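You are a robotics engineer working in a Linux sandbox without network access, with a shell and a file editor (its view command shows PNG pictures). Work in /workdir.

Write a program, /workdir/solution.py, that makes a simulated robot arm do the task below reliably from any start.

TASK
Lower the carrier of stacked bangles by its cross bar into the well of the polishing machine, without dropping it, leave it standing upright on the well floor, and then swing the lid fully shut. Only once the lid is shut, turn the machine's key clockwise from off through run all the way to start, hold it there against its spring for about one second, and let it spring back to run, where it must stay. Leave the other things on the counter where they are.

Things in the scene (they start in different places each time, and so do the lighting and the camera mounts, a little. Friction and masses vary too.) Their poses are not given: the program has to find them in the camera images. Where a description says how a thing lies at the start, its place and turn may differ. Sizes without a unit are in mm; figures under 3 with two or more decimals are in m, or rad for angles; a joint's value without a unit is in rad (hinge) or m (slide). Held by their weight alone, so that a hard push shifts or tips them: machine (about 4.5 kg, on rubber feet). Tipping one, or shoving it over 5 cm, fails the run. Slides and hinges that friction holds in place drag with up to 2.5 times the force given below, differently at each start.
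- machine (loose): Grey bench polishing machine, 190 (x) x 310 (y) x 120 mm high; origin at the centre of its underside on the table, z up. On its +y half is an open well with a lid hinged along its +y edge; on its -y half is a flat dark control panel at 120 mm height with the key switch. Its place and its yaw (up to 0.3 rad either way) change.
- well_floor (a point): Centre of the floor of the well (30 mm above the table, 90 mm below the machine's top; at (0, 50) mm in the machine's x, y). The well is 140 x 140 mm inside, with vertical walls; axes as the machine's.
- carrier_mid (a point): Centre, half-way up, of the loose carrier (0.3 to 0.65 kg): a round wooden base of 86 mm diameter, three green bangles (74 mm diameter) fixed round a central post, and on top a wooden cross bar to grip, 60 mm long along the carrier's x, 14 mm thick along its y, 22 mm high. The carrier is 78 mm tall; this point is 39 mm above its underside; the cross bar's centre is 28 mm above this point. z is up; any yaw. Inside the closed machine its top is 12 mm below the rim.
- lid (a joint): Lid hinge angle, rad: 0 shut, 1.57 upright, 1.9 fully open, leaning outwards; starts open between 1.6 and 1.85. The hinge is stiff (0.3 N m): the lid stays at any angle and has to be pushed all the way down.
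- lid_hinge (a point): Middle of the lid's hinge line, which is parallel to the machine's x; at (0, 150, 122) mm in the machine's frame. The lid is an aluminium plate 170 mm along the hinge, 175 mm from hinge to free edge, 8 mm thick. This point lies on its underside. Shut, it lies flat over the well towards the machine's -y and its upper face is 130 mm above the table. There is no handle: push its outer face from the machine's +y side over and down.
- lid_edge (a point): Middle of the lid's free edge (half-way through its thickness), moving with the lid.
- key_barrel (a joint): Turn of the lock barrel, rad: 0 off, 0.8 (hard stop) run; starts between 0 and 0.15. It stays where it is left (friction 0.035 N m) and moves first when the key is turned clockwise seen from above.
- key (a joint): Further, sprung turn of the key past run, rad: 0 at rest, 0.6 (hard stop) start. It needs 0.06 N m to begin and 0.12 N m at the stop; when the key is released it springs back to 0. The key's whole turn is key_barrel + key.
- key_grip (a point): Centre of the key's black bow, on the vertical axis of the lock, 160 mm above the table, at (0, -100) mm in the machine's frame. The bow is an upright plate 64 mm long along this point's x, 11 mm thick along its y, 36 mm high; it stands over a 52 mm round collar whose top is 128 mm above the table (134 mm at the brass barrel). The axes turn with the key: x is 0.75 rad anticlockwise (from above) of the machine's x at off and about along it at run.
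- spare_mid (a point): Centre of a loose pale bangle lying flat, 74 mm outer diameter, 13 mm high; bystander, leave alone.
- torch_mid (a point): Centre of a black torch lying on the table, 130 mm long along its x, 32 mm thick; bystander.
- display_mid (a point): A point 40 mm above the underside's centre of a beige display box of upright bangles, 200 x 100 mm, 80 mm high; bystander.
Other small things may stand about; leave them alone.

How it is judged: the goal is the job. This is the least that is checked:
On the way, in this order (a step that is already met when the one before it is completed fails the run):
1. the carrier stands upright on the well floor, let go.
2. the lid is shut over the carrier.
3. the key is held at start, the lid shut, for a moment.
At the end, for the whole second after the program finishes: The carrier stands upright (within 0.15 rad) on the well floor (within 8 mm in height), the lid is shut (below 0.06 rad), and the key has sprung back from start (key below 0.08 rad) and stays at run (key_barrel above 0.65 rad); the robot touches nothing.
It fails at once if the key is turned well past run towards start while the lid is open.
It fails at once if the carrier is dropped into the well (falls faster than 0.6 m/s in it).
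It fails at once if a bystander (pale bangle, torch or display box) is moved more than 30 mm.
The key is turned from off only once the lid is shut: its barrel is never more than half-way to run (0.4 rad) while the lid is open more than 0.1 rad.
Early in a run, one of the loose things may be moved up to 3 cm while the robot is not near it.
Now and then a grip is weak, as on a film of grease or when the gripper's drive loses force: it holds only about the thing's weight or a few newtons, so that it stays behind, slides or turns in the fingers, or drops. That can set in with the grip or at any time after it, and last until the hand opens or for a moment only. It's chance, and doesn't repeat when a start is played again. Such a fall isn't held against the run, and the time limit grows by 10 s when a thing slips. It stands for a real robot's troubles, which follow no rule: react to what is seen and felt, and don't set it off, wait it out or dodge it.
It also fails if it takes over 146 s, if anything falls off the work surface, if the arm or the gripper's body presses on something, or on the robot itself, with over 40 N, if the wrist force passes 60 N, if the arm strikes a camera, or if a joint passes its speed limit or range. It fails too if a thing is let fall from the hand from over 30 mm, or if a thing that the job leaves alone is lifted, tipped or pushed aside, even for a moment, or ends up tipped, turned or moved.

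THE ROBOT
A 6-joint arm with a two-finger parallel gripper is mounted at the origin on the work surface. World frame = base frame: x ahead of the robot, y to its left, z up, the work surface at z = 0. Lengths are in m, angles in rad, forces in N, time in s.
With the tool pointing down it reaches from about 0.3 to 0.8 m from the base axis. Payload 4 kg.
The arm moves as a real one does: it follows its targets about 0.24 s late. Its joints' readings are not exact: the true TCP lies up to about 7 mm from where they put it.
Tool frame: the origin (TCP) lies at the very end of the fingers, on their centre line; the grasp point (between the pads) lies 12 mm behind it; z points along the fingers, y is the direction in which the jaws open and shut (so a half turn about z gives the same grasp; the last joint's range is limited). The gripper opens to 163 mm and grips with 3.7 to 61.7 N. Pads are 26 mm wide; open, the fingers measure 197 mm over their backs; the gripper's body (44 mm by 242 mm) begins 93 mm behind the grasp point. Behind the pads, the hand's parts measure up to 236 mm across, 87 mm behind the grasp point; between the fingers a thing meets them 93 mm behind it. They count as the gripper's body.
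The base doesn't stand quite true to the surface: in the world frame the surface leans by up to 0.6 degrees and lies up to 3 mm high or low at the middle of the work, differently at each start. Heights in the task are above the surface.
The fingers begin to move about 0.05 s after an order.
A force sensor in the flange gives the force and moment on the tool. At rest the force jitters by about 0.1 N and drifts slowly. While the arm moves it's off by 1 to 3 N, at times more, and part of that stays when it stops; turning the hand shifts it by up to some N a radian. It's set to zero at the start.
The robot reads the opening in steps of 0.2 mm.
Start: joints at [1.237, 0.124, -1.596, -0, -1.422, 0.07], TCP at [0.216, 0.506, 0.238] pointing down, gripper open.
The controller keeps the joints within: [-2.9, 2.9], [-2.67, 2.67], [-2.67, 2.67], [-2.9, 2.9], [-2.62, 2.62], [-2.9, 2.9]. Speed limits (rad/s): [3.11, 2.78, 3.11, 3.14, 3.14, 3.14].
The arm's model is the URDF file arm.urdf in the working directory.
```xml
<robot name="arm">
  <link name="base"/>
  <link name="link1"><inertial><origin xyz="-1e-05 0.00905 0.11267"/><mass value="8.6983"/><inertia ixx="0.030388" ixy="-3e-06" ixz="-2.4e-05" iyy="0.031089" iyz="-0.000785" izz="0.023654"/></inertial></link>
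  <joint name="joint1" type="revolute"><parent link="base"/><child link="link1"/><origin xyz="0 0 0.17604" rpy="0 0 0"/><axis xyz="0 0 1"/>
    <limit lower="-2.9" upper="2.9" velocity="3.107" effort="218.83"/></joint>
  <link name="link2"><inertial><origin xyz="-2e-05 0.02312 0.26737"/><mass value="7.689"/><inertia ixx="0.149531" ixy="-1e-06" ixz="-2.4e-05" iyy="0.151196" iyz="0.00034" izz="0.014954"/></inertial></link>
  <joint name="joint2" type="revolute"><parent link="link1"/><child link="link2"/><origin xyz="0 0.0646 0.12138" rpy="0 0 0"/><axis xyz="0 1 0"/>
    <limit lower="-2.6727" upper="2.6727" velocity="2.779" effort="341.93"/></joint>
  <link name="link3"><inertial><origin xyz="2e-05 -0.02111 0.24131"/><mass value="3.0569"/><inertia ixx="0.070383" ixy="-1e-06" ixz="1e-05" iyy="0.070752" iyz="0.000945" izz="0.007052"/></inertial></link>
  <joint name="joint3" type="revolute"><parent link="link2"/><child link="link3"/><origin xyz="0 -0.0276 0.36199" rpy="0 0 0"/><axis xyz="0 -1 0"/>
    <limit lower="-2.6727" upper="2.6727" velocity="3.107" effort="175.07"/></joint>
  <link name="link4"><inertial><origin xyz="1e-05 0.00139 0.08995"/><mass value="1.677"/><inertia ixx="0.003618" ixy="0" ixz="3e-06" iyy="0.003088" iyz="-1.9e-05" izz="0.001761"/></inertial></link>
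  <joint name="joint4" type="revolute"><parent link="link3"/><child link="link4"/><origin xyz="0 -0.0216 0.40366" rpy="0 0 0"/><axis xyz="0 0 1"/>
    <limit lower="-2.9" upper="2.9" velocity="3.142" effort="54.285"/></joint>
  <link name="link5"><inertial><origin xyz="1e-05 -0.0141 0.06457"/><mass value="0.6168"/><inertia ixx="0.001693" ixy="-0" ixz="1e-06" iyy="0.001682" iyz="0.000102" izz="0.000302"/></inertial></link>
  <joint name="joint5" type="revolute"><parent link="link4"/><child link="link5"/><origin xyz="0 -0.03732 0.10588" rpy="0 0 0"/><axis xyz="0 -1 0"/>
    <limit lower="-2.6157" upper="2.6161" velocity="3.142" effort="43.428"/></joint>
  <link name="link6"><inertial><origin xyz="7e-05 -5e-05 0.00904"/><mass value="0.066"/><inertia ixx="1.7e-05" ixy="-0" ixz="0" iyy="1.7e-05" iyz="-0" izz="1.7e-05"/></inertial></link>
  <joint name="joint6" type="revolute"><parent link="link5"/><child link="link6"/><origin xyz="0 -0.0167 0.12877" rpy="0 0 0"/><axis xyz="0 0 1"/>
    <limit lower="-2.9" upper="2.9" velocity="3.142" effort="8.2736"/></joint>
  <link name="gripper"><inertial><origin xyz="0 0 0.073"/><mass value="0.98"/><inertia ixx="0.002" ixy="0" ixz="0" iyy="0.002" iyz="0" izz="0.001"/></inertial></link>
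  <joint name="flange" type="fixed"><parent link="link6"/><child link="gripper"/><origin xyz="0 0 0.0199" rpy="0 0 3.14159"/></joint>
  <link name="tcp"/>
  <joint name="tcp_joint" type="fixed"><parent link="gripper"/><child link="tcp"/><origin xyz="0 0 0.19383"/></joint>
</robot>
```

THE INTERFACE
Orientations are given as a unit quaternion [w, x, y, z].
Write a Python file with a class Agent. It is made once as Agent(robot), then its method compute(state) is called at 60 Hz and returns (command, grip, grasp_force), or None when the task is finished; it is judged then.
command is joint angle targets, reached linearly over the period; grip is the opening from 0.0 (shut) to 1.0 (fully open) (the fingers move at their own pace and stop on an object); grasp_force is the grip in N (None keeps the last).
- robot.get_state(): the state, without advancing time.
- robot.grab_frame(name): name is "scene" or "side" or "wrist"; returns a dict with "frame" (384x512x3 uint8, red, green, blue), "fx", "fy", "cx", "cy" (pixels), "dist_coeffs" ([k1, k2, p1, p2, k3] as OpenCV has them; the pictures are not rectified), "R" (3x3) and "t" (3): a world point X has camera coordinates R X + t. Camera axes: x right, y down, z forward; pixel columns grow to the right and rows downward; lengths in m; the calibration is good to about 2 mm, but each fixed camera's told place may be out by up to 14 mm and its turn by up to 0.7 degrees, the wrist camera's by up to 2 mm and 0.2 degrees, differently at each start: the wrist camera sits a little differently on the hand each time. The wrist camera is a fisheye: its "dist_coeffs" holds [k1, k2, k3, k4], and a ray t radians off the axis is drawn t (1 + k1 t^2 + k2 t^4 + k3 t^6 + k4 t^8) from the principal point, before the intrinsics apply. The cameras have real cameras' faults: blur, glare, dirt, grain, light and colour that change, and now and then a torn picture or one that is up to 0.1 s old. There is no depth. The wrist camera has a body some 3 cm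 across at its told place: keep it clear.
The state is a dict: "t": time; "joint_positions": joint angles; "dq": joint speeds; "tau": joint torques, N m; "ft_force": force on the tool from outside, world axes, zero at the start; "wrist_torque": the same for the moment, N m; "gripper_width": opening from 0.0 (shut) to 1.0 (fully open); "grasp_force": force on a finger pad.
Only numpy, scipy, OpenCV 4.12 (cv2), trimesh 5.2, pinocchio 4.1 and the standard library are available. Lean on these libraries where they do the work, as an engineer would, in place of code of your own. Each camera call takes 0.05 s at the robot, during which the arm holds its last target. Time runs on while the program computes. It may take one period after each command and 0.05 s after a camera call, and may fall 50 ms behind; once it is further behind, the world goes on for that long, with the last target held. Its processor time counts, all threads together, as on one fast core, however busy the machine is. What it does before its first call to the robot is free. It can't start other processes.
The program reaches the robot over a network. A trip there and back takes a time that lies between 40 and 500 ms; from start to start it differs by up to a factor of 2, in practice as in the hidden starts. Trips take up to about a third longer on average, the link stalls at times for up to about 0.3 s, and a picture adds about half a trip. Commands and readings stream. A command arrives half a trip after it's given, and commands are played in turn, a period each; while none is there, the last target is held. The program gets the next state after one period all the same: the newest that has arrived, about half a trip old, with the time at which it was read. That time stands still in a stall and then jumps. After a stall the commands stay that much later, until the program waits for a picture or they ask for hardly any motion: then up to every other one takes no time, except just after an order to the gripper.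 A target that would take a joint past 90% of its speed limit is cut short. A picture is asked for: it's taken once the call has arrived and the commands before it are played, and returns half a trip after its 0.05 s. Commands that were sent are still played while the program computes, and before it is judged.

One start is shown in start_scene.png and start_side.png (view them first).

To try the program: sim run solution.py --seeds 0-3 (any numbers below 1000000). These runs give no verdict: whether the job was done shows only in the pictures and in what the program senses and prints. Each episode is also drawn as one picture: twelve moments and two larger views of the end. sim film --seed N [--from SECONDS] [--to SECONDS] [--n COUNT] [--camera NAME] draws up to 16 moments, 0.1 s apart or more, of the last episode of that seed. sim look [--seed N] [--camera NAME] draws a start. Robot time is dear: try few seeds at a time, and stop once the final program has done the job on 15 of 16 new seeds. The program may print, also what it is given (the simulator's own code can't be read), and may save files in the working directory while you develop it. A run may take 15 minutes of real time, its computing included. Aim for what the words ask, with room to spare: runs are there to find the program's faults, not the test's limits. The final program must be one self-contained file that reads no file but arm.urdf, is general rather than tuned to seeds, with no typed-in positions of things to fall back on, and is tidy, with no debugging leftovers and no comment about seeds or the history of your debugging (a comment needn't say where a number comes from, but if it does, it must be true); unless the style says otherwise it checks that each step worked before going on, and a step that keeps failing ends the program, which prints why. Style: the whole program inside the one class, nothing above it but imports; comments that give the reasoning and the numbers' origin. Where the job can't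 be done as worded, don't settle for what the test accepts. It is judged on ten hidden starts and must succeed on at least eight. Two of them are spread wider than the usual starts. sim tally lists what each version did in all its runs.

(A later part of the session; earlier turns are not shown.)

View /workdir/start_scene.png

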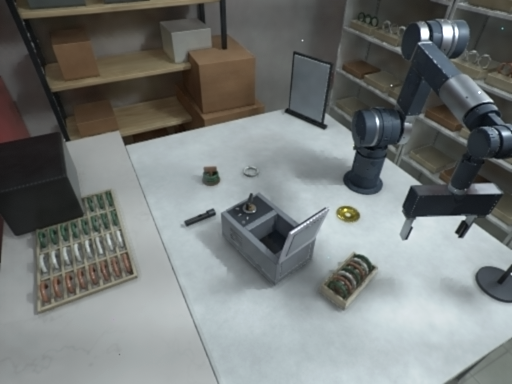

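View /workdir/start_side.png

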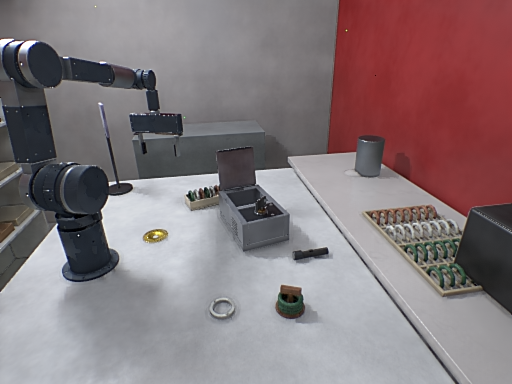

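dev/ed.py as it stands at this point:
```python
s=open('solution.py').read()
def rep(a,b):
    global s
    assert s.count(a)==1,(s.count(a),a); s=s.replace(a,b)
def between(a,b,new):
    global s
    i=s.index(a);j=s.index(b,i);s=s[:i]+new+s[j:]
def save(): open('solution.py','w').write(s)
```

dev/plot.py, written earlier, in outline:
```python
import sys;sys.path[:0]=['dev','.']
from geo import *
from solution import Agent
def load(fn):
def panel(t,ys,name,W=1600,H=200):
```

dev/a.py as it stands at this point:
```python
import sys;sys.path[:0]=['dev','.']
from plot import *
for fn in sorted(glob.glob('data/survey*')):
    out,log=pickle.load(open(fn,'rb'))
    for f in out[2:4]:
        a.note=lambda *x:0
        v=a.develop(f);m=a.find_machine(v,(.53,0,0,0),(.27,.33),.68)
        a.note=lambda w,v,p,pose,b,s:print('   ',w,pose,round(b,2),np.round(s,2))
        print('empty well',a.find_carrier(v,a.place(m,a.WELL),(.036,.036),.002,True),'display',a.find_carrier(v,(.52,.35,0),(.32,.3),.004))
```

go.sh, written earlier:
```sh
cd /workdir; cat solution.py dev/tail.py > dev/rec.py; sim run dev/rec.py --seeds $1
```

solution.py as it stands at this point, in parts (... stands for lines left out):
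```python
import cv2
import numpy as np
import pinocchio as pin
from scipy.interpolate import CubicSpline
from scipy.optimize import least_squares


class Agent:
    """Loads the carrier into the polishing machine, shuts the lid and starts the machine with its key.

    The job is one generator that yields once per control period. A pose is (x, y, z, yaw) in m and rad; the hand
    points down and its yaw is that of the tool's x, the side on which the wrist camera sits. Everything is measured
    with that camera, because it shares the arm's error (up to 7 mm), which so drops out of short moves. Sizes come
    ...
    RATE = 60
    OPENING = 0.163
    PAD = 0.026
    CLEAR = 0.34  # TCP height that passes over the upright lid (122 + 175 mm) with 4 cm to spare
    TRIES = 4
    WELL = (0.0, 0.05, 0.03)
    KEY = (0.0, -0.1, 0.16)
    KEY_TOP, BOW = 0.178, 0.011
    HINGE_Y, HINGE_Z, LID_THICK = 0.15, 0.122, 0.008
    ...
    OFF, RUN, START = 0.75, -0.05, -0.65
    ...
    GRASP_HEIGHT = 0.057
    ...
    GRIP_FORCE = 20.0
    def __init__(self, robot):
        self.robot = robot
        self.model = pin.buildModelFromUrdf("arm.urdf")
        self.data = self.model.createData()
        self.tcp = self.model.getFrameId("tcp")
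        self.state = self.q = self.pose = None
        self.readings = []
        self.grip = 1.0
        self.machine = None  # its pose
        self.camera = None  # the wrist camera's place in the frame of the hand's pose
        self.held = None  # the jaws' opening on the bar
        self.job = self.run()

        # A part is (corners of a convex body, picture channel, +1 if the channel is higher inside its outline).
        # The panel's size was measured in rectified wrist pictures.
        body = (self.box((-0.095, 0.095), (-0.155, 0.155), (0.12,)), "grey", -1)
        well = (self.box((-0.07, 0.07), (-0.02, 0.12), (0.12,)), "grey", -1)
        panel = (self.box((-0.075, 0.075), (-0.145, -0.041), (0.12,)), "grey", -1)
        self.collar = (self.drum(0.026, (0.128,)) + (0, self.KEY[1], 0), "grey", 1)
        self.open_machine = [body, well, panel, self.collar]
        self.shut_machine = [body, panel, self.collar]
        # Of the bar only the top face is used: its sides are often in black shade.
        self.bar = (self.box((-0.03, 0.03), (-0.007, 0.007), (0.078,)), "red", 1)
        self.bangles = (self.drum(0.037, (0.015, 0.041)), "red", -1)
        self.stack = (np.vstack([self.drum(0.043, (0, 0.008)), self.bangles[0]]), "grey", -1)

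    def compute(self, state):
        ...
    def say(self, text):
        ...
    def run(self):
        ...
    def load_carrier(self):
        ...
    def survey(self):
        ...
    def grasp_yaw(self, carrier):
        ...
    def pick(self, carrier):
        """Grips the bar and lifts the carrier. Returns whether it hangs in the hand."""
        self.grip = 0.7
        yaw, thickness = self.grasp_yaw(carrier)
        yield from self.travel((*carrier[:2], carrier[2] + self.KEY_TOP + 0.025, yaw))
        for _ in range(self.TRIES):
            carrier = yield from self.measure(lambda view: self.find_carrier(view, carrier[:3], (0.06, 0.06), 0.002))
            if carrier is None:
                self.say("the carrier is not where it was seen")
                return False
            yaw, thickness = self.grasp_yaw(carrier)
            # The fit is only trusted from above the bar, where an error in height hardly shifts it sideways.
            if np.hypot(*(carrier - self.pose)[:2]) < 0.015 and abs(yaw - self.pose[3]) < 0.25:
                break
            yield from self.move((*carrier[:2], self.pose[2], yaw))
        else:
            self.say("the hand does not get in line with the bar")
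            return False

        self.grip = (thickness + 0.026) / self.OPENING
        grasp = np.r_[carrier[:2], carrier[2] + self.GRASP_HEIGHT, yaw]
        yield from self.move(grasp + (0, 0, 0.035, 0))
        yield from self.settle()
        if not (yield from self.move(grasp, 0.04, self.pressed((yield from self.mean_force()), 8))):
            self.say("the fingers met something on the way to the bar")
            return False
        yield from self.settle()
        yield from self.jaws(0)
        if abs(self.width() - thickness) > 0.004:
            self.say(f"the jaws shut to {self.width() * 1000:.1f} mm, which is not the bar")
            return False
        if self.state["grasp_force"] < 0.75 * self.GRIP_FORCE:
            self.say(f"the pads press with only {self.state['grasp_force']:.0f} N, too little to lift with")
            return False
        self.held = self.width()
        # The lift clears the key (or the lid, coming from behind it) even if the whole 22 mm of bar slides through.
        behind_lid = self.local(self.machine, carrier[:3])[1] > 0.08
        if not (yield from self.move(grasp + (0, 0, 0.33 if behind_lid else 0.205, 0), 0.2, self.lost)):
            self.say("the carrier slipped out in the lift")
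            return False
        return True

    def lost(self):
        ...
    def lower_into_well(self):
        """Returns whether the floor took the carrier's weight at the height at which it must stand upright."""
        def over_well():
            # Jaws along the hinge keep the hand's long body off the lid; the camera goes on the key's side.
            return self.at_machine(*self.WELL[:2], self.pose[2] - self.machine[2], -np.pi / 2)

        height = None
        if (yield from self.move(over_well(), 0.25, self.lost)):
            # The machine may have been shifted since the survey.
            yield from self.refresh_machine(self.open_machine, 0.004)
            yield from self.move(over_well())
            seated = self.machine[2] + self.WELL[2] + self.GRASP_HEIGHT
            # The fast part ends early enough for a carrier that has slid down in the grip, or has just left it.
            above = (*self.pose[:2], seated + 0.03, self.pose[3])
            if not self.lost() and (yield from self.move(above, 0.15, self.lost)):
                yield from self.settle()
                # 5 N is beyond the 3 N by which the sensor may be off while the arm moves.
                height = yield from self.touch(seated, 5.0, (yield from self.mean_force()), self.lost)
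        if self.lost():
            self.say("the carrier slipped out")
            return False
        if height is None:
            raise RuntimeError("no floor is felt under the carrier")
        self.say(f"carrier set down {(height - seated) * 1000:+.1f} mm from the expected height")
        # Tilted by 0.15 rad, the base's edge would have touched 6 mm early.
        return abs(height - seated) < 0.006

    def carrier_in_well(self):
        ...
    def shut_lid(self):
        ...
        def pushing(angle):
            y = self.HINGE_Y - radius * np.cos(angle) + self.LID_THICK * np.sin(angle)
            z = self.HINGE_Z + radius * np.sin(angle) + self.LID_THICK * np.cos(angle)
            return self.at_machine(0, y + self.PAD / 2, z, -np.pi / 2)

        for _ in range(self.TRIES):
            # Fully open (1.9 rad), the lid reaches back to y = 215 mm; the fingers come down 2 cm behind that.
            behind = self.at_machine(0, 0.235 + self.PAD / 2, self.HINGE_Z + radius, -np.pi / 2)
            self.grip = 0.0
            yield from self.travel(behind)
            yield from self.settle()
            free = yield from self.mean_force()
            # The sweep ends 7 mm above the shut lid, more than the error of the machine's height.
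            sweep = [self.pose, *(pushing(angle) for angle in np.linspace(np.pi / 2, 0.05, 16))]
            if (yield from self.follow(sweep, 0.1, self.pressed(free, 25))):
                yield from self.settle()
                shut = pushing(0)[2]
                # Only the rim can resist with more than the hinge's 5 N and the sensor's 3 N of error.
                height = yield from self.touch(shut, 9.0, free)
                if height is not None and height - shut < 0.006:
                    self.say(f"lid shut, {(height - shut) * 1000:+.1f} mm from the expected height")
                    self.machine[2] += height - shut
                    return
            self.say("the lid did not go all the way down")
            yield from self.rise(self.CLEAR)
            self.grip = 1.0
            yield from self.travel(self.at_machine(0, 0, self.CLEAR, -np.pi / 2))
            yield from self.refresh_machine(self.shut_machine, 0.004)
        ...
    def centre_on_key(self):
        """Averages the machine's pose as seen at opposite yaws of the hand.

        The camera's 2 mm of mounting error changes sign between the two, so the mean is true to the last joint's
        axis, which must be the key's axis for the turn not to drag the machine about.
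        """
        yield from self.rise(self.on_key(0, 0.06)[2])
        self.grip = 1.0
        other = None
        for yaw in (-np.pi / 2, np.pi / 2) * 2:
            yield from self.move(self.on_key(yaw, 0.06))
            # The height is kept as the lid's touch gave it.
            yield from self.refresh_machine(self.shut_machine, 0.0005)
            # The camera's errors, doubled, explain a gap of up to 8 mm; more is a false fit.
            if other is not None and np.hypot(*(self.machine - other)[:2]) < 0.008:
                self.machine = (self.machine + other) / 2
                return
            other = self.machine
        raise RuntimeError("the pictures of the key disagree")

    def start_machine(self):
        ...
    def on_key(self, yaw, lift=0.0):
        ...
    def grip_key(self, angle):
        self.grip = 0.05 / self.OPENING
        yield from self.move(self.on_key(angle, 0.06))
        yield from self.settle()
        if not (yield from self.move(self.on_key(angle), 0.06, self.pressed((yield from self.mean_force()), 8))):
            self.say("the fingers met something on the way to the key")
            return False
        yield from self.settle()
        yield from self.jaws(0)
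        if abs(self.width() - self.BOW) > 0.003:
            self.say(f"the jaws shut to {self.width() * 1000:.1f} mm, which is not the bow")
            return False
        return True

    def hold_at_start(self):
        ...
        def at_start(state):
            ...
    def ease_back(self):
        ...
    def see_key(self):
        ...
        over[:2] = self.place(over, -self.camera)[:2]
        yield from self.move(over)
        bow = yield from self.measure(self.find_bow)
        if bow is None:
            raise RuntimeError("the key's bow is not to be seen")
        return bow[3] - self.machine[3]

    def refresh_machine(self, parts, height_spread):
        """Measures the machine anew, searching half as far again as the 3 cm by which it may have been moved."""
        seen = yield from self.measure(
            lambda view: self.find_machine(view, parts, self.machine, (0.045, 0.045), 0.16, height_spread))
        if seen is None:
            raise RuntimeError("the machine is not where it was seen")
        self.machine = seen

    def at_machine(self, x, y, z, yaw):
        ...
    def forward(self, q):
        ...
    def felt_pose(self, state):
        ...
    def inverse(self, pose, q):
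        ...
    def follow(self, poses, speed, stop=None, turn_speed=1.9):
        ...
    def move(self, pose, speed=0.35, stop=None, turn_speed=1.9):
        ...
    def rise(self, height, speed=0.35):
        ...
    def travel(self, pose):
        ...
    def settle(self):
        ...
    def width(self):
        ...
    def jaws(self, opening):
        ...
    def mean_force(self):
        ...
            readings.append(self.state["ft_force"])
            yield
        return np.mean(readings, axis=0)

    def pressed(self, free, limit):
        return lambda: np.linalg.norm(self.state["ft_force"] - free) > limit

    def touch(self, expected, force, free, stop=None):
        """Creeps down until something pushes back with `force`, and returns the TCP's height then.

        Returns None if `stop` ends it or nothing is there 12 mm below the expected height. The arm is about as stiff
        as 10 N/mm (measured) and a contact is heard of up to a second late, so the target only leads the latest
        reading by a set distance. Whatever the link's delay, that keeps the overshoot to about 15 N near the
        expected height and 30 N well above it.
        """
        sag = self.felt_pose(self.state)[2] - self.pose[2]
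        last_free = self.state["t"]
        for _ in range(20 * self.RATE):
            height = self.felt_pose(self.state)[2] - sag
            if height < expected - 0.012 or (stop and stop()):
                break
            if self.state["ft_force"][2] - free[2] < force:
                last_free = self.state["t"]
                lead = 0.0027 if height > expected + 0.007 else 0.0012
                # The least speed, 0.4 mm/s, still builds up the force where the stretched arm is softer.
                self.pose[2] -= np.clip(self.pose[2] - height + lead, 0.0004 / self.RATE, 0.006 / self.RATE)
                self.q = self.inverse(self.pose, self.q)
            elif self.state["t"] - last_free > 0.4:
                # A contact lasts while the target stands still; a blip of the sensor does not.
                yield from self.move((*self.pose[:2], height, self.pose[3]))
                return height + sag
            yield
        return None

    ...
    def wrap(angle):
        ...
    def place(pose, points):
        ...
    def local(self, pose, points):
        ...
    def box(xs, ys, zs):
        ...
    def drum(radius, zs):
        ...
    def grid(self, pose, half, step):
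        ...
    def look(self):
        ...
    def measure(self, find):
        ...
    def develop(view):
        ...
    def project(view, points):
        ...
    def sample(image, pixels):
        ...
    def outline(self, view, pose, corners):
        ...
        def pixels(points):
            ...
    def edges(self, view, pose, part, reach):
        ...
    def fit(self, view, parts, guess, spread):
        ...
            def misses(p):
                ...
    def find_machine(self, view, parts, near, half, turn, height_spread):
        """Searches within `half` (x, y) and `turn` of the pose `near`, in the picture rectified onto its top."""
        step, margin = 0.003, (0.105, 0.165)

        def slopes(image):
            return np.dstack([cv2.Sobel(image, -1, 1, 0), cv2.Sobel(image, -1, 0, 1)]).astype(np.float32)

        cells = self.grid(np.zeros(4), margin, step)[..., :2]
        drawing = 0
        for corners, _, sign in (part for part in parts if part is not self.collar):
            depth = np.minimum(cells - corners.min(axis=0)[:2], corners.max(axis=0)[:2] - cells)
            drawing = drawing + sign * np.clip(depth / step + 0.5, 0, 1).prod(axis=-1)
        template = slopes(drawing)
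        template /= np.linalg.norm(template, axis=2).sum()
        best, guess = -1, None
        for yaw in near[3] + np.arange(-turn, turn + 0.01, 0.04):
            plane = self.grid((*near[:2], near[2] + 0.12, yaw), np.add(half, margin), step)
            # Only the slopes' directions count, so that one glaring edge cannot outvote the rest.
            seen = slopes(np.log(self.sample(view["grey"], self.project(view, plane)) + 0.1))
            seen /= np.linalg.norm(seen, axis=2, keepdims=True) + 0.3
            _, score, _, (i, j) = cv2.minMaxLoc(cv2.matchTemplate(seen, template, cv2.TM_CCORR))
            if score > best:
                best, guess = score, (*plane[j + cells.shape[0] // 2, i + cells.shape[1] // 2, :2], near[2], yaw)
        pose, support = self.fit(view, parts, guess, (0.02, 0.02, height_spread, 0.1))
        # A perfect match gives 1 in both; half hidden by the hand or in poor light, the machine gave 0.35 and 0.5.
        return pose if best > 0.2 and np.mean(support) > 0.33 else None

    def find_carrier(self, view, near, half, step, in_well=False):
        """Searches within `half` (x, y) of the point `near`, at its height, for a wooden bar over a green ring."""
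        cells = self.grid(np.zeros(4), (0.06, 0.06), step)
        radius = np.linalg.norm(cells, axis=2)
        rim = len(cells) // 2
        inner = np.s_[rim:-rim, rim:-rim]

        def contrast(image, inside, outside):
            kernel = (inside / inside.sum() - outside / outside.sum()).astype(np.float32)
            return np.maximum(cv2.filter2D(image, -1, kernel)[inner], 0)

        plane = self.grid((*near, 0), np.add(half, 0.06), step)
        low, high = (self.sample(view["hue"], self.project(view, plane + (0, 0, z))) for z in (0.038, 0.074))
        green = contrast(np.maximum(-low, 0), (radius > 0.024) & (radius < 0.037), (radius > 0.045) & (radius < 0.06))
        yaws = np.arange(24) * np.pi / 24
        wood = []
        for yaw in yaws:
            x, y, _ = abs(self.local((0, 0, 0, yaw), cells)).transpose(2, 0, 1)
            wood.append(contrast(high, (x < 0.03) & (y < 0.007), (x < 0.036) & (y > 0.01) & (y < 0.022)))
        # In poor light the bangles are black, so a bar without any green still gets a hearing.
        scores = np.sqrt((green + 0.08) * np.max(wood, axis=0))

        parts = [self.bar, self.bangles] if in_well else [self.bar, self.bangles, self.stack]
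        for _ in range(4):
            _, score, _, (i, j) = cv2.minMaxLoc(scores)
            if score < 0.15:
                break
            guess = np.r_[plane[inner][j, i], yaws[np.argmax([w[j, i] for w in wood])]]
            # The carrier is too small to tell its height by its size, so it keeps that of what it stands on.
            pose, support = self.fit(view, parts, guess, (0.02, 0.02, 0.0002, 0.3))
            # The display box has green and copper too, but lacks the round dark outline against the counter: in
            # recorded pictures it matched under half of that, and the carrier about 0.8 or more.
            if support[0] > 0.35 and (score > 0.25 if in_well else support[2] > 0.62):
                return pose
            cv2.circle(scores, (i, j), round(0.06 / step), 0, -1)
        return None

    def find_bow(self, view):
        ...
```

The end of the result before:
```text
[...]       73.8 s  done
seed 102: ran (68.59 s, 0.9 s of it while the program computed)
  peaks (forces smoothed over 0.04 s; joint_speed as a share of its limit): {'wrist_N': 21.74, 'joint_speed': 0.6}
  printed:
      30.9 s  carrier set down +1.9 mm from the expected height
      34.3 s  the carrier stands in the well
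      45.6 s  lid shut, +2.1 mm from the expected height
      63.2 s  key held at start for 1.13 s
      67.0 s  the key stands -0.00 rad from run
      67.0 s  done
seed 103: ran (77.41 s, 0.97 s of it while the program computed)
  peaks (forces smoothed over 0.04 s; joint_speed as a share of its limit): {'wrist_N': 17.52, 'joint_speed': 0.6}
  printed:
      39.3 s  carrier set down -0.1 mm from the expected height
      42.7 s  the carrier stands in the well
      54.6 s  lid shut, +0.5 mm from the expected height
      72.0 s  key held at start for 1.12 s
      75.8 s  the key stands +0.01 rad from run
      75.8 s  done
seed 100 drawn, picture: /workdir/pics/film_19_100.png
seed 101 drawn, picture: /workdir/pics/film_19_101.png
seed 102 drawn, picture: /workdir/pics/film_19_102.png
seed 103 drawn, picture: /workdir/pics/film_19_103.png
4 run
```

```bash
cd /workdir; sim run solution.py --seeds 104-107
```

View /workdir/pics/film_19_101.png

```text
seed 104: ran (90.33 s, 1.72 s of it while the program computed)
  peaks (forces smoothed over 0.04 s; joint_speed as a share of its limit): {'wrist_N': 21.26, 'joint_speed': 0.6}
  printed:
      17.9 s  the carrier slipped out in the lift
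      49.6 s  carrier set down +1.8 mm from the expected height
      53.4 s  the carrier stands in the well
      65.6 s  lid shut, +0.2 mm from the expected height
      84.2 s  key held at start for 1.13 s
      88.6 s  the key stands -0.00 rad from run
      88.6 s  done
seed 105: ran (72.42 s, 1.38 s of it while the program computed)
  peaks (forces smoothed over 0.04 s; joint_speed as a share of its limit): {'wrist_N': 21.16, 'joint_speed': 0.6}
  printed:
      33.7 s  carrier set down -1.9 mm from the expected height
      37.2 s  the carrier stands in the well
      49.2 s  lid shut, -1.0 mm from the expected height
      66.8 s  key held at start for 1.13 s
      70.8 s  the key stands -0.00 rad from run
      70.8 s  done
seed 106: stopped at 70.83 s: the force at the wrist passed 60 N (70.83 s, 0.89 s of it while the program computed)
  peaks (forces smoothed over 0.04 s; joint_speed as a share of its limit): {'wrist_N': 60.06, 'joint_speed': 0.6}
  printed:
      31.5 s  carrier set down +4.7 mm from the expected height
      34.9 s  the carrier stands in the well
      47.1 s  lid shut, +0.2 mm from the expected height
      64.2 s  the fingers met something on the way to the key
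      67.5 s  the key stands -0.12 rad from run
seed 107: ran (75.47 s, 0.93 s of it while the program computed)
  peaks (forces smoothed over 0.04 s; joint_speed as a share of its limit): {'wrist_N': 19.26, 'joint_speed': 0.6}
  printed:
      34.4 s  carrier set down -1.0 mm from the expected height
      38.2 s  the carrier stands in the well
      50.6 s  lid shut, +1.0 mm from the expected height
      69.4 s  key held at start for 1.13 s
      73.7 s  the key stands -0.00 rad from run
      73.7 s  done
seed 104 drawn, picture: /workdir/pics/film_23_104.png
seed 105 drawn, picture: /workdir/pics/film_23_105.png
seed 106 drawn, picture: /workdir/pics/film_23_106.png
seed 107 drawn, picture: /workdir/pics/film_23_107.png
4 run
```

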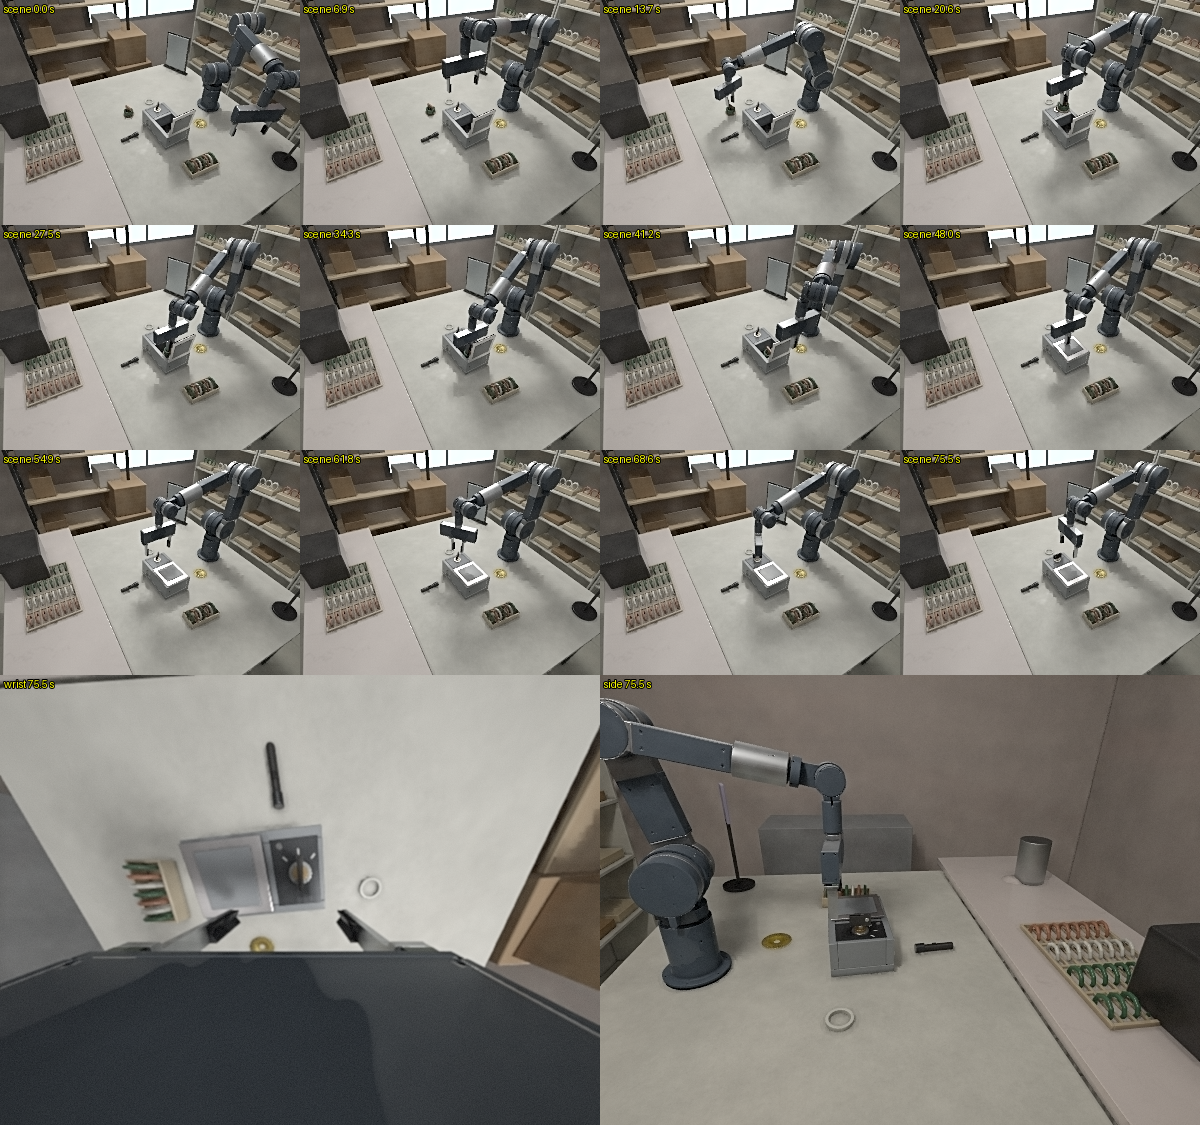

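```bash
cd /workdir; cat > dev/tail.py <<'E'


import pickle, time
_Base = Agent
class Agent(_Base):
    def __init__(s, robot):
        super().__init__(robot); s.log=[]; s.notes=[]; s.said=[]; s.name='data/run_%d.pkl'%(time.time()*1000)
    def dump(s): pickle.dump((s.log,s.notes,s.said),open(s.name,'wb'))
    def say(s,text):
        super().say(text); s.said.append((s.state['t'],text))
        if 'met' in text: print(s.name); s.dump(); s.job=iter(())
    def note(s, what, view, parts, pose, best, support):
        s.notes.append((s.state['t'],what,{k:v for k,v in view.items() if k not in('grey','red','hue','brass')},parts,np.array(pose),best,support,None if s.machine is None else s.machine.copy()))
        print(f"{s.state['t']:6.1f}   {what} {np.round(pose,4)} {np.round(support,2)}")
    def fit(s,view,parts,guess,spread):
        p,u=super().fit(view,parts,guess,spread); s.note('carrier' if parts[0] is s.bar else 'machine',view,parts,p,0,u); return p,u
    def find_bow(s,view):
        p=super().find_bow(view); s.note('bow',view,[],p,0,[]); return p
    def compute(s, st):
        r=super().compute(st)
        s.log.append((st,s.q.copy(),s.pose.copy(),s.grip))
        if r is None: print(s.name); s.dump()
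        return r
E
bash dev/go.sh 106 | tee dev/out.txt; python dev/plot.py $(grep -o 'data/run.*pkl' dev/out.txt | head -1) 40 80
```

View /workdir/pics/film_23_106.png

View /workdir/pics/v.png

```text
seed 106: ran (66.08 s, 1.1 s of it while the program computed)
  peaks (forces smoothed over 0.04 s; joint_speed as a share of its limit): {'wrist_N': 18.86, 'joint_speed': 0.6}
  printed:
       5.3   machine [ 0.5214  0.1532  0.0051 -0.0106] [0.7  1.   1.   0.95]
       6.3   machine [ 0.5214  0.1532  0.005  -0.0102] [0.72 1.   1.   0.98]
       7.3   carrier [ 0.4546 -0.2201  0.005   0.0887] [0.54 0.72 0.98]
      11.6   carrier [ 0.4556 -0.2249  0.0049  0.0656] [0.84 0.73 0.95]
      12.2   carrier [ 0.4556 -0.2249  0.005   0.0495] [0.78 0.75 0.95]
      22.8   machine [ 0.528   0.1293  0.0036 -0.0107] [0.83 0.76 0.98 0.49]
      23.4   machine [ 0.5279  0.1293  0.0037 -0.0109] [0.81 0.77 0.98 0.51]
      31.6 s  carrier set down +5.1 mm from the expected height
      35.0   carrier [0.5281 0.1813 0.0336 1.5687] [0.81 0.87]
      35.0 s  the carrier stands in the well
      47.2 s  lid shut, +0.2 mm from the expected height
      50.1   machine [ 0.5278  0.1288  0.0039 -0.0094] [0.44 0.81 0.76]
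      50.7   machine [ 0.5278  0.1287  0.0038 -0.0099] [0.45 0.75 0.73]
      54.7   machine [ 0.5297  0.1033  0.0029 -0.0127] [0.71 0.61 0.1 ]
      55.3   machine [ 0.5297  0.103   0.0029 -0.0126] [0.7  0.58 0.1 ]
      59.3   machine [ 0.5277  0.1029  0.0031 -0.0122] [0.44 0.65 0.1 ]
      59.9   machine [ 0.5276  0.1029  0.0031 -0.0119] [0.46 0.65 0.05]
      64.3 s  the fingers met something on the way to the key
    data/run_1799215632471.pkl
    data/run_1799215632471.pkl
seed 106 drawn, picture: /workdir/pics/film_24_106.png
1 run
```

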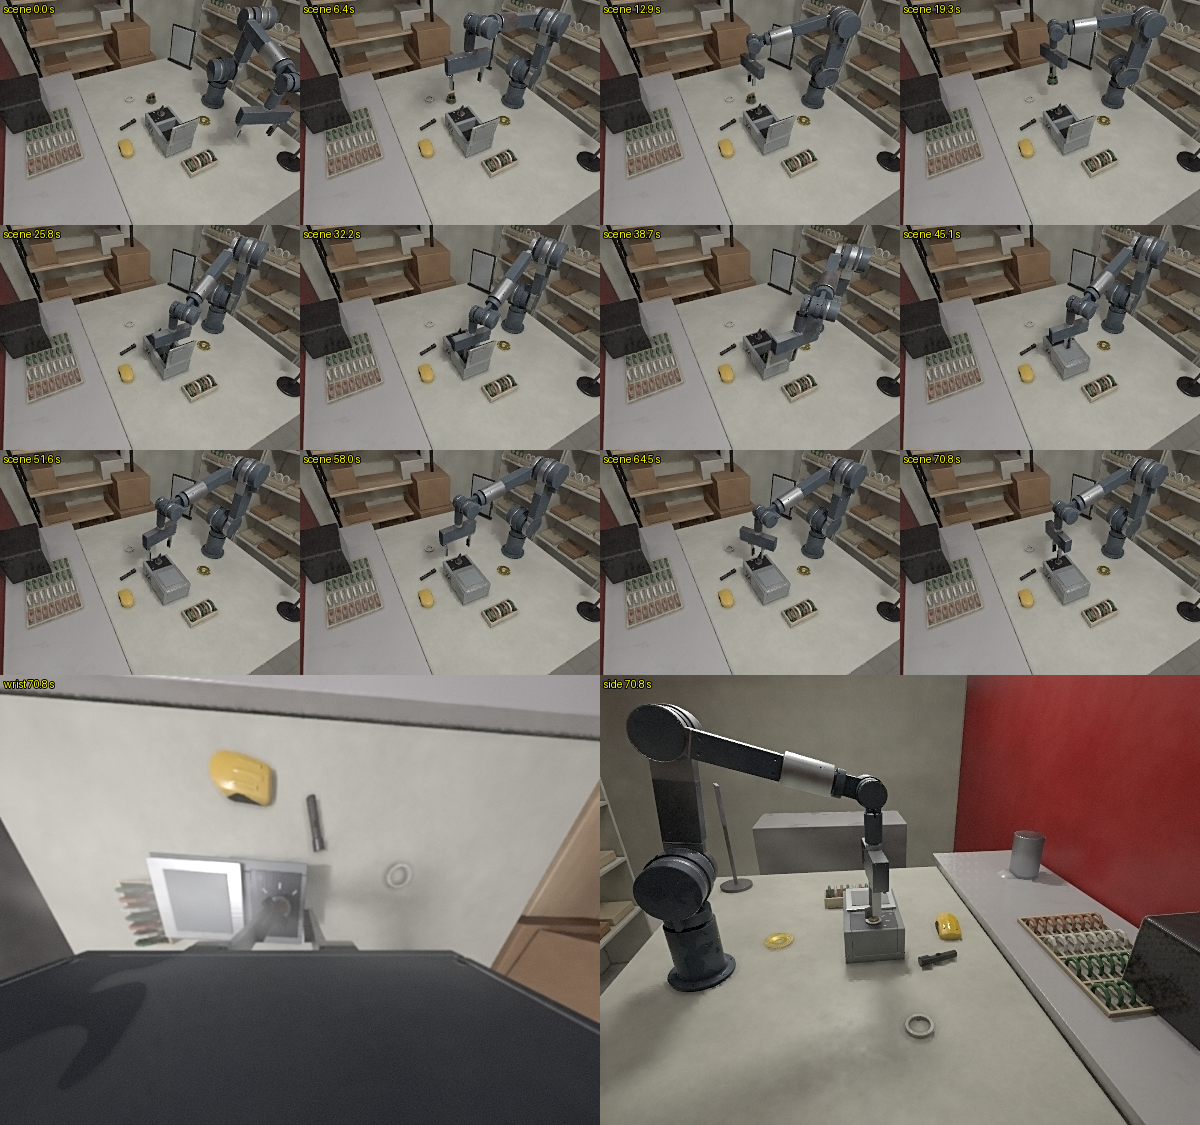

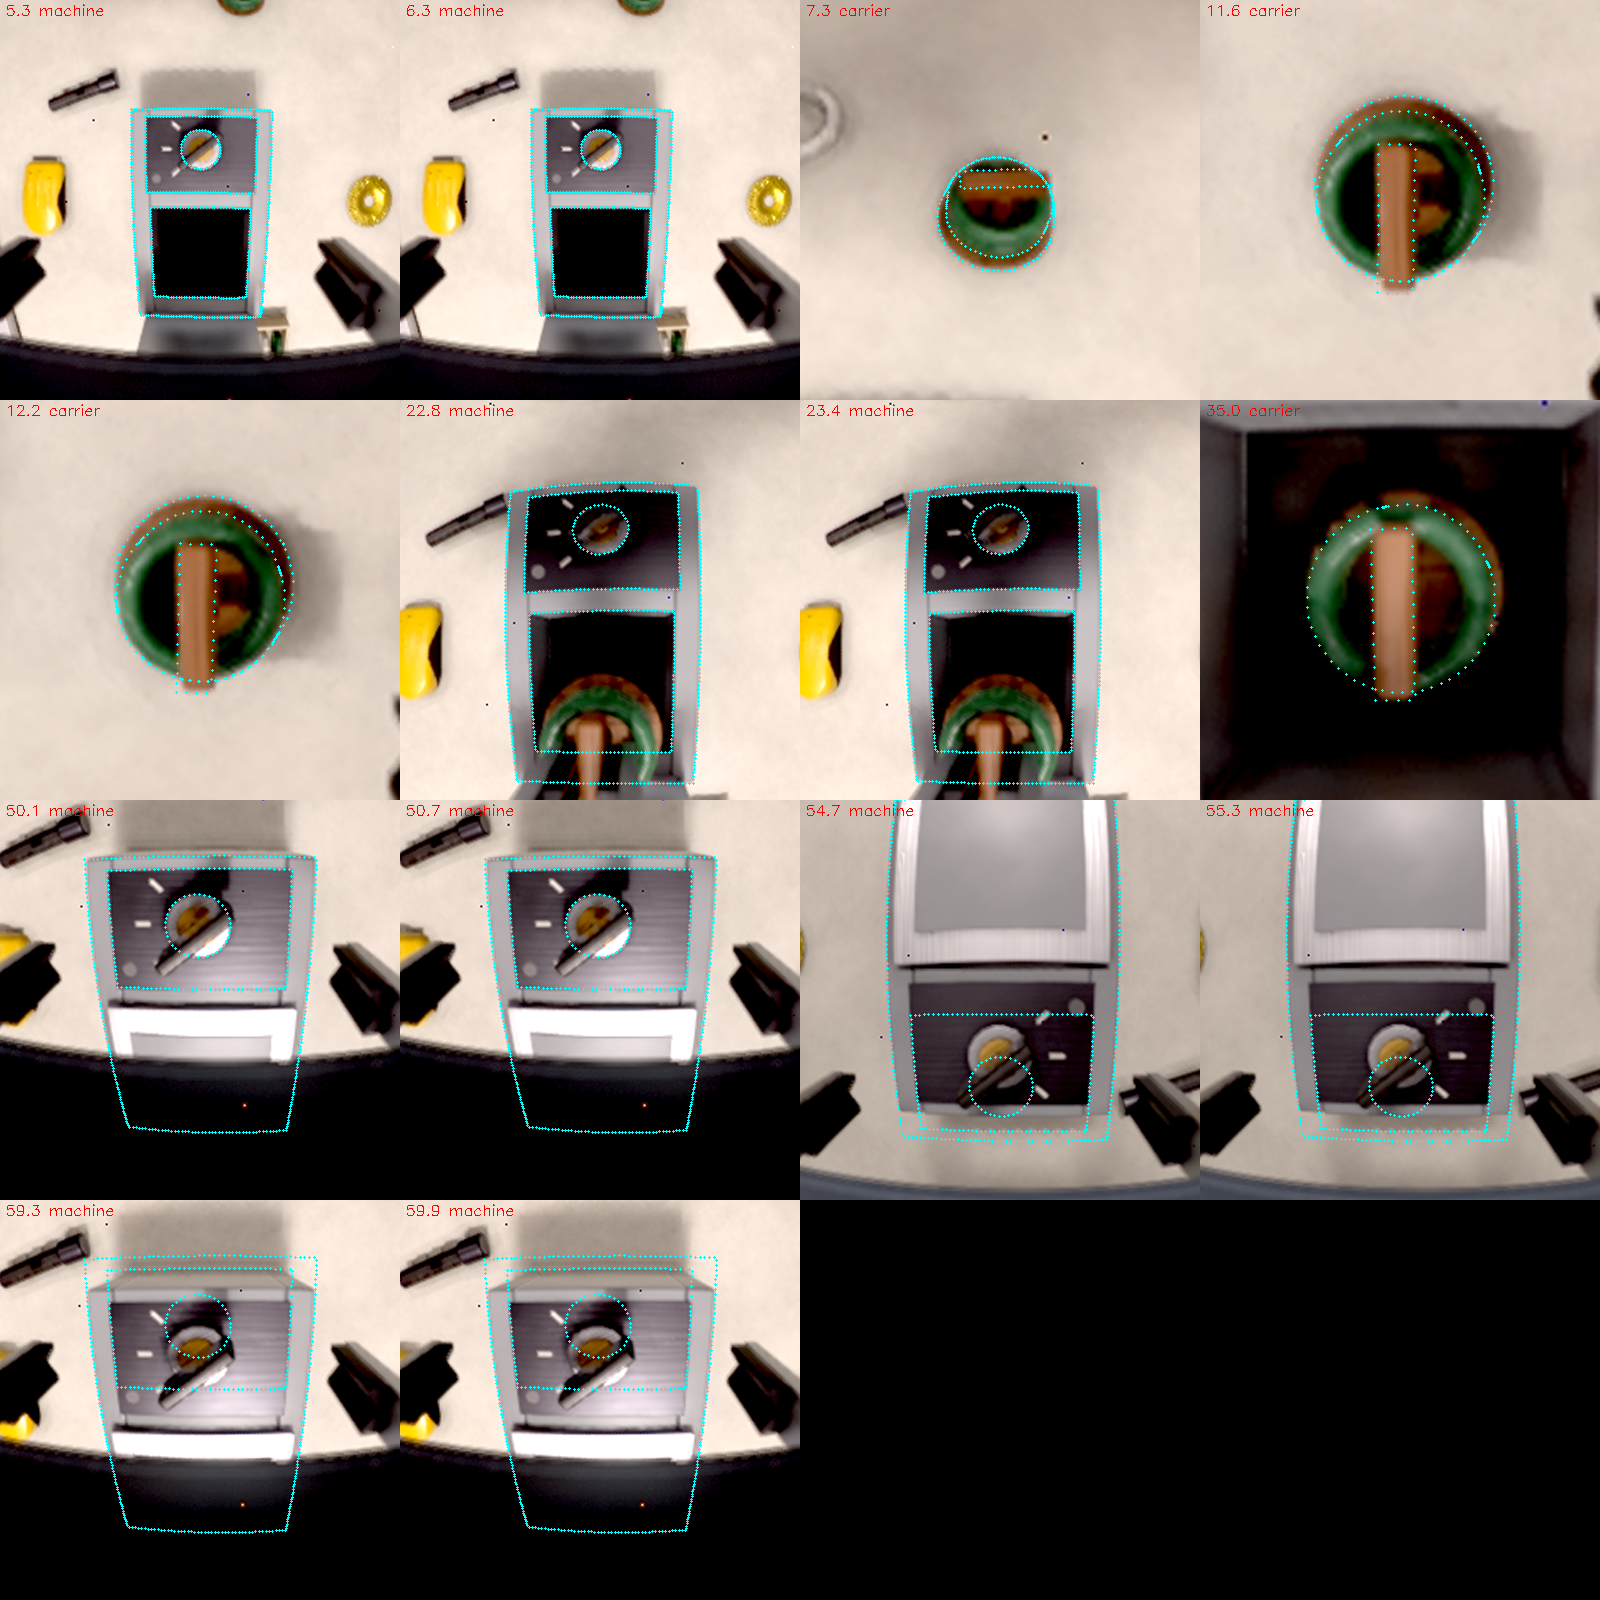

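```bash
cd /workdir; cat > dev/edit.py <<'E'
from ed import *
import ed
between("        # The panel's size was","        # Of the bar only",'''        # The panel and its three white marks were measured in rectified wrist pictures.
        body = (self.box((-0.095, 0.095), (-0.155, 0.155), (0.12,)), "grey", -1)
        well = (self.box((-0.07, 0.07), (-0.02, 0.12), (0.12,)), "grey", -1)
        panel = (self.box((-0.075, 0.075), (-0.145, -0.041), (0.12,)), "grey", -1)
        mark = self.box((0.039, 0.053), (-0.002, 0.002), (0.12,))
        self.lock = [(self.place((*self.KEY[:2], 0, yaw), corners), "grey", 1)
                     for corners, yaw in ((self.drum(0.026, (0.128,)), 0), (mark, -0.75), (mark, 0), (mark, 0.75))]
        self.open_machine = [body, well, panel, *self.lock]
        self.shut_machine = [body, panel, *self.lock]
''')
between("        cells = self.grid(np.zeros(4), margin, step)","        best, guess = -1, None\n        for yaw in near",'''        cells = self.grid(np.zeros(4), margin, step)[..., :2]
        drawing = np.zeros(cells.shape[:2])
        for corners, _, sign in parts:
            sides = ConvexHull(corners[:, :2]).equations
            drawing += sign * np.clip(0.5 - (cells @ sides[:, :2].T + sides[:, 2]).max(axis=-1) / step, 0, 1)
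        # The body's far edge is always under the lid, whose own frame would be taken for it.
        template = slopes(drawing) * (cells[..., 1:] < 0.135).astype(np.float32)
        template /= np.linalg.norm(template, axis=2).sum()
''')
between("        # A perfect match gives","    def find_carrier",'''        # A perfect match gives 1. The long sides also match when slid along themselves, but the lock's parts do not.
        return pose if best > 0.2 and np.mean(support[-len(self.lock):]) > 0.35 else None

''')
rep("from scipy.optimize import least_squares\n","from scipy.optimize import least_squares\nfrom scipy.spatial import ConvexHull\n")
between("    def refresh_machine","        if seen is None:\n            raise",'''    def refresh_machine(self, parts, shift, height_spread):
        """Measures the machine anew, within `shift` of where it was."""
        seen = yield from self.measure(
            lambda view: self.find_machine(view, parts, self.machine, (shift, shift), 0.16, height_spread))
''')
rep('''            # The machine may have been shifted since the survey.
            yield from self.refresh_machine(self.open_machine, 0.004)''','''            # The machine may have been shifted by 3 cm since the survey.
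            yield from self.refresh_machine(self.open_machine, 0.045, 0.004)''')
rep("self.refresh_machine(self.shut_machine, 0.004)","self.refresh_machine(self.shut_machine, 0.045, 0.004)")
rep('''            # The height is kept as the lid's touch gave it.
            yield from self.refresh_machine(self.shut_machine, 0.0005)''','''            # The hand has been at the machine since it was last seen, and the lid's touch has given its height.
            yield from self.refresh_machine(self.shut_machine, 0.015, 0.0005)''')
between("        yield from self.move(self.on_key(angle, 0.06))\n","        yield from self.settle()\n        yield from self.jaws(0)\n        if abs(self.width() - self.BOW)",'''        top = self.machine[2] + self.KEY_TOP
        yield from self.move(self.on_key(angle, 0.06))
        yield from self.move((*self.pose[:2], top + 0.005, self.pose[3]), 0.1)
        yield from self.settle()
        # The fingers creep past the bow's top, the one place where a bad aim would jam them.
        if (yield from self.touch(top - 0.004, 6.0, (yield from self.mean_force()), beyond=0)) is not None:
            self.say("the fingers met something on the way to the key")
            yield from self.centre_on_key()
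            return False
        yield from self.move(self.on_key(angle), 0.06)
''')
rep("def touch(self, expected, force, free, stop=None):","def touch(self, expected, force, free, stop=None, beyond=0.012):")
rep("nothing is there 12 mm below the expected height. The arm is about as stiff","nothing is there `beyond` the expected height. The arm is about as stiff")
rep("if height < expected - 0.012 or","if height < expected - beyond or")
save()
E
PYTHONPATH=dev python dev/edit.py
cat > dev/a.py <<'E'
import sys,time;sys.path[:0]=['dev','.']
from plot import *
F=a.fit
def fit(*x):
    global sup
    p,sup=F(*x);return p,sup
a.fit=fit
rng=np.random.default_rng(0);lo=[];fa=[]
for fn in sorted(glob.glob('data/run*')):
  d=load(fn);seen=set()
  ms=[n for n in d['notes'] if n[1]=='machine'];ref=[n for n in ms if len(n[3])==4][-1][4]
  for n in ms:
    v=a.develop(n[2]);parts=a.open_machine if len(n[3])==4 else a.shut_machine
    r=n[4] if len(n[3])==4 else ref
    t=time.time()
    if n[0]<7: p=a.find_machine(v,parts,(.53,0,0,0),(.27,.33),.68,.006)
    else: p=a.find_machine(v,parts,r+np.r_[rng.uniform(-.02,.02,2),0,0],(.045,.045),.16,.004 if len(n[3])==4 else .0005)
    L=np.mean(sup[-4:]);lo.append(L)
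    if p is None or L<.6 or np.hypot(*(p-r)[:2])>.0045 or np.hypot(*(p-n[4])[:2])>.0007: print(fn[-10:],round(n[0]),None if p is None else (p-r)*1e3,np.round(sup,2))
    for dy in (.009,-.009,.02,-.026): p2,s2=F(v,parts,r+np.r_[a.place((0,0,0,r[3]),(0,dy,0)),0],(.02,.02,.004,.1)); fa.append(np.mean(s2[-4:]) if np.hypot(*(p2-r)[:2])>.006 else 0)
print(len(lo),np.percentile(lo,[0,5,50]),'false',np.percentile(fa,[50,95,99,100]))
E
python dev/a.py
```

```text
000720.pkl 48 [ 2.7273 -4.0461  0.0611 -2.1837] [0.78 0.98 0.76 1.   1.   1.  ]
000720.pkl 49 [ 2.7137 -4.0649  0.0556 -2.2255] [0.78 0.98 0.85 1.   1.   1.  ]
176234.pkl 52 [ 1.1407 -1.0592 -0.2292 -1.5759] [0.82 0.65 0.88 1.   1.   1.  ]
176234.pkl 53 [ 1.1347 -1.0753 -0.2448 -1.2816] [0.82 0.65 0.9  1.   1.   1.  ]
190725.pkl 62 [-0.3688 -1.7082 -0.3117 -1.9336] [0.55 0.65 0.34 1.   1.   0.  ]
190725.pkl 62 [-0.3961 -1.7435 -0.3654 -2.0327] [0.56 0.66 0.34 1.   1.   0.  ]
330841.pkl 68 [ 1.1199 -1.1004 -0.2747 -1.203 ] [0.82 0.65 0.9  1.   1.   1.  ]
330841.pkl 68 [ 1.1154 -1.0832 -0.2626 -1.2988] [0.82 0.65 0.88 1.   1.   1.  ]
632471.pkl 55 [ 2.062  -0.2333 -0.1313 -2.3891] [0.72 0.98 0.8  1.   1.   1.  ]
632471.pkl 55 [ 2.0654 -0.2373 -0.1367 -2.4871] [0.71 0.98 0.8  1.   1.   1.  ]
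632471.pkl 59 [-0.4215 -0.6604  0.0513  3.5323] [0.35 0.71 0.68 1.   1.   0.78]
632471.pkl 60 [-0.4136 -0.7283  0.0907  3.8431] [0.35 0.72 0.73 1.   1.   0.78]
79 [0.5854 0.6732 0.9207] false [0.0366 0.1856 0.2424 0.2866]
```

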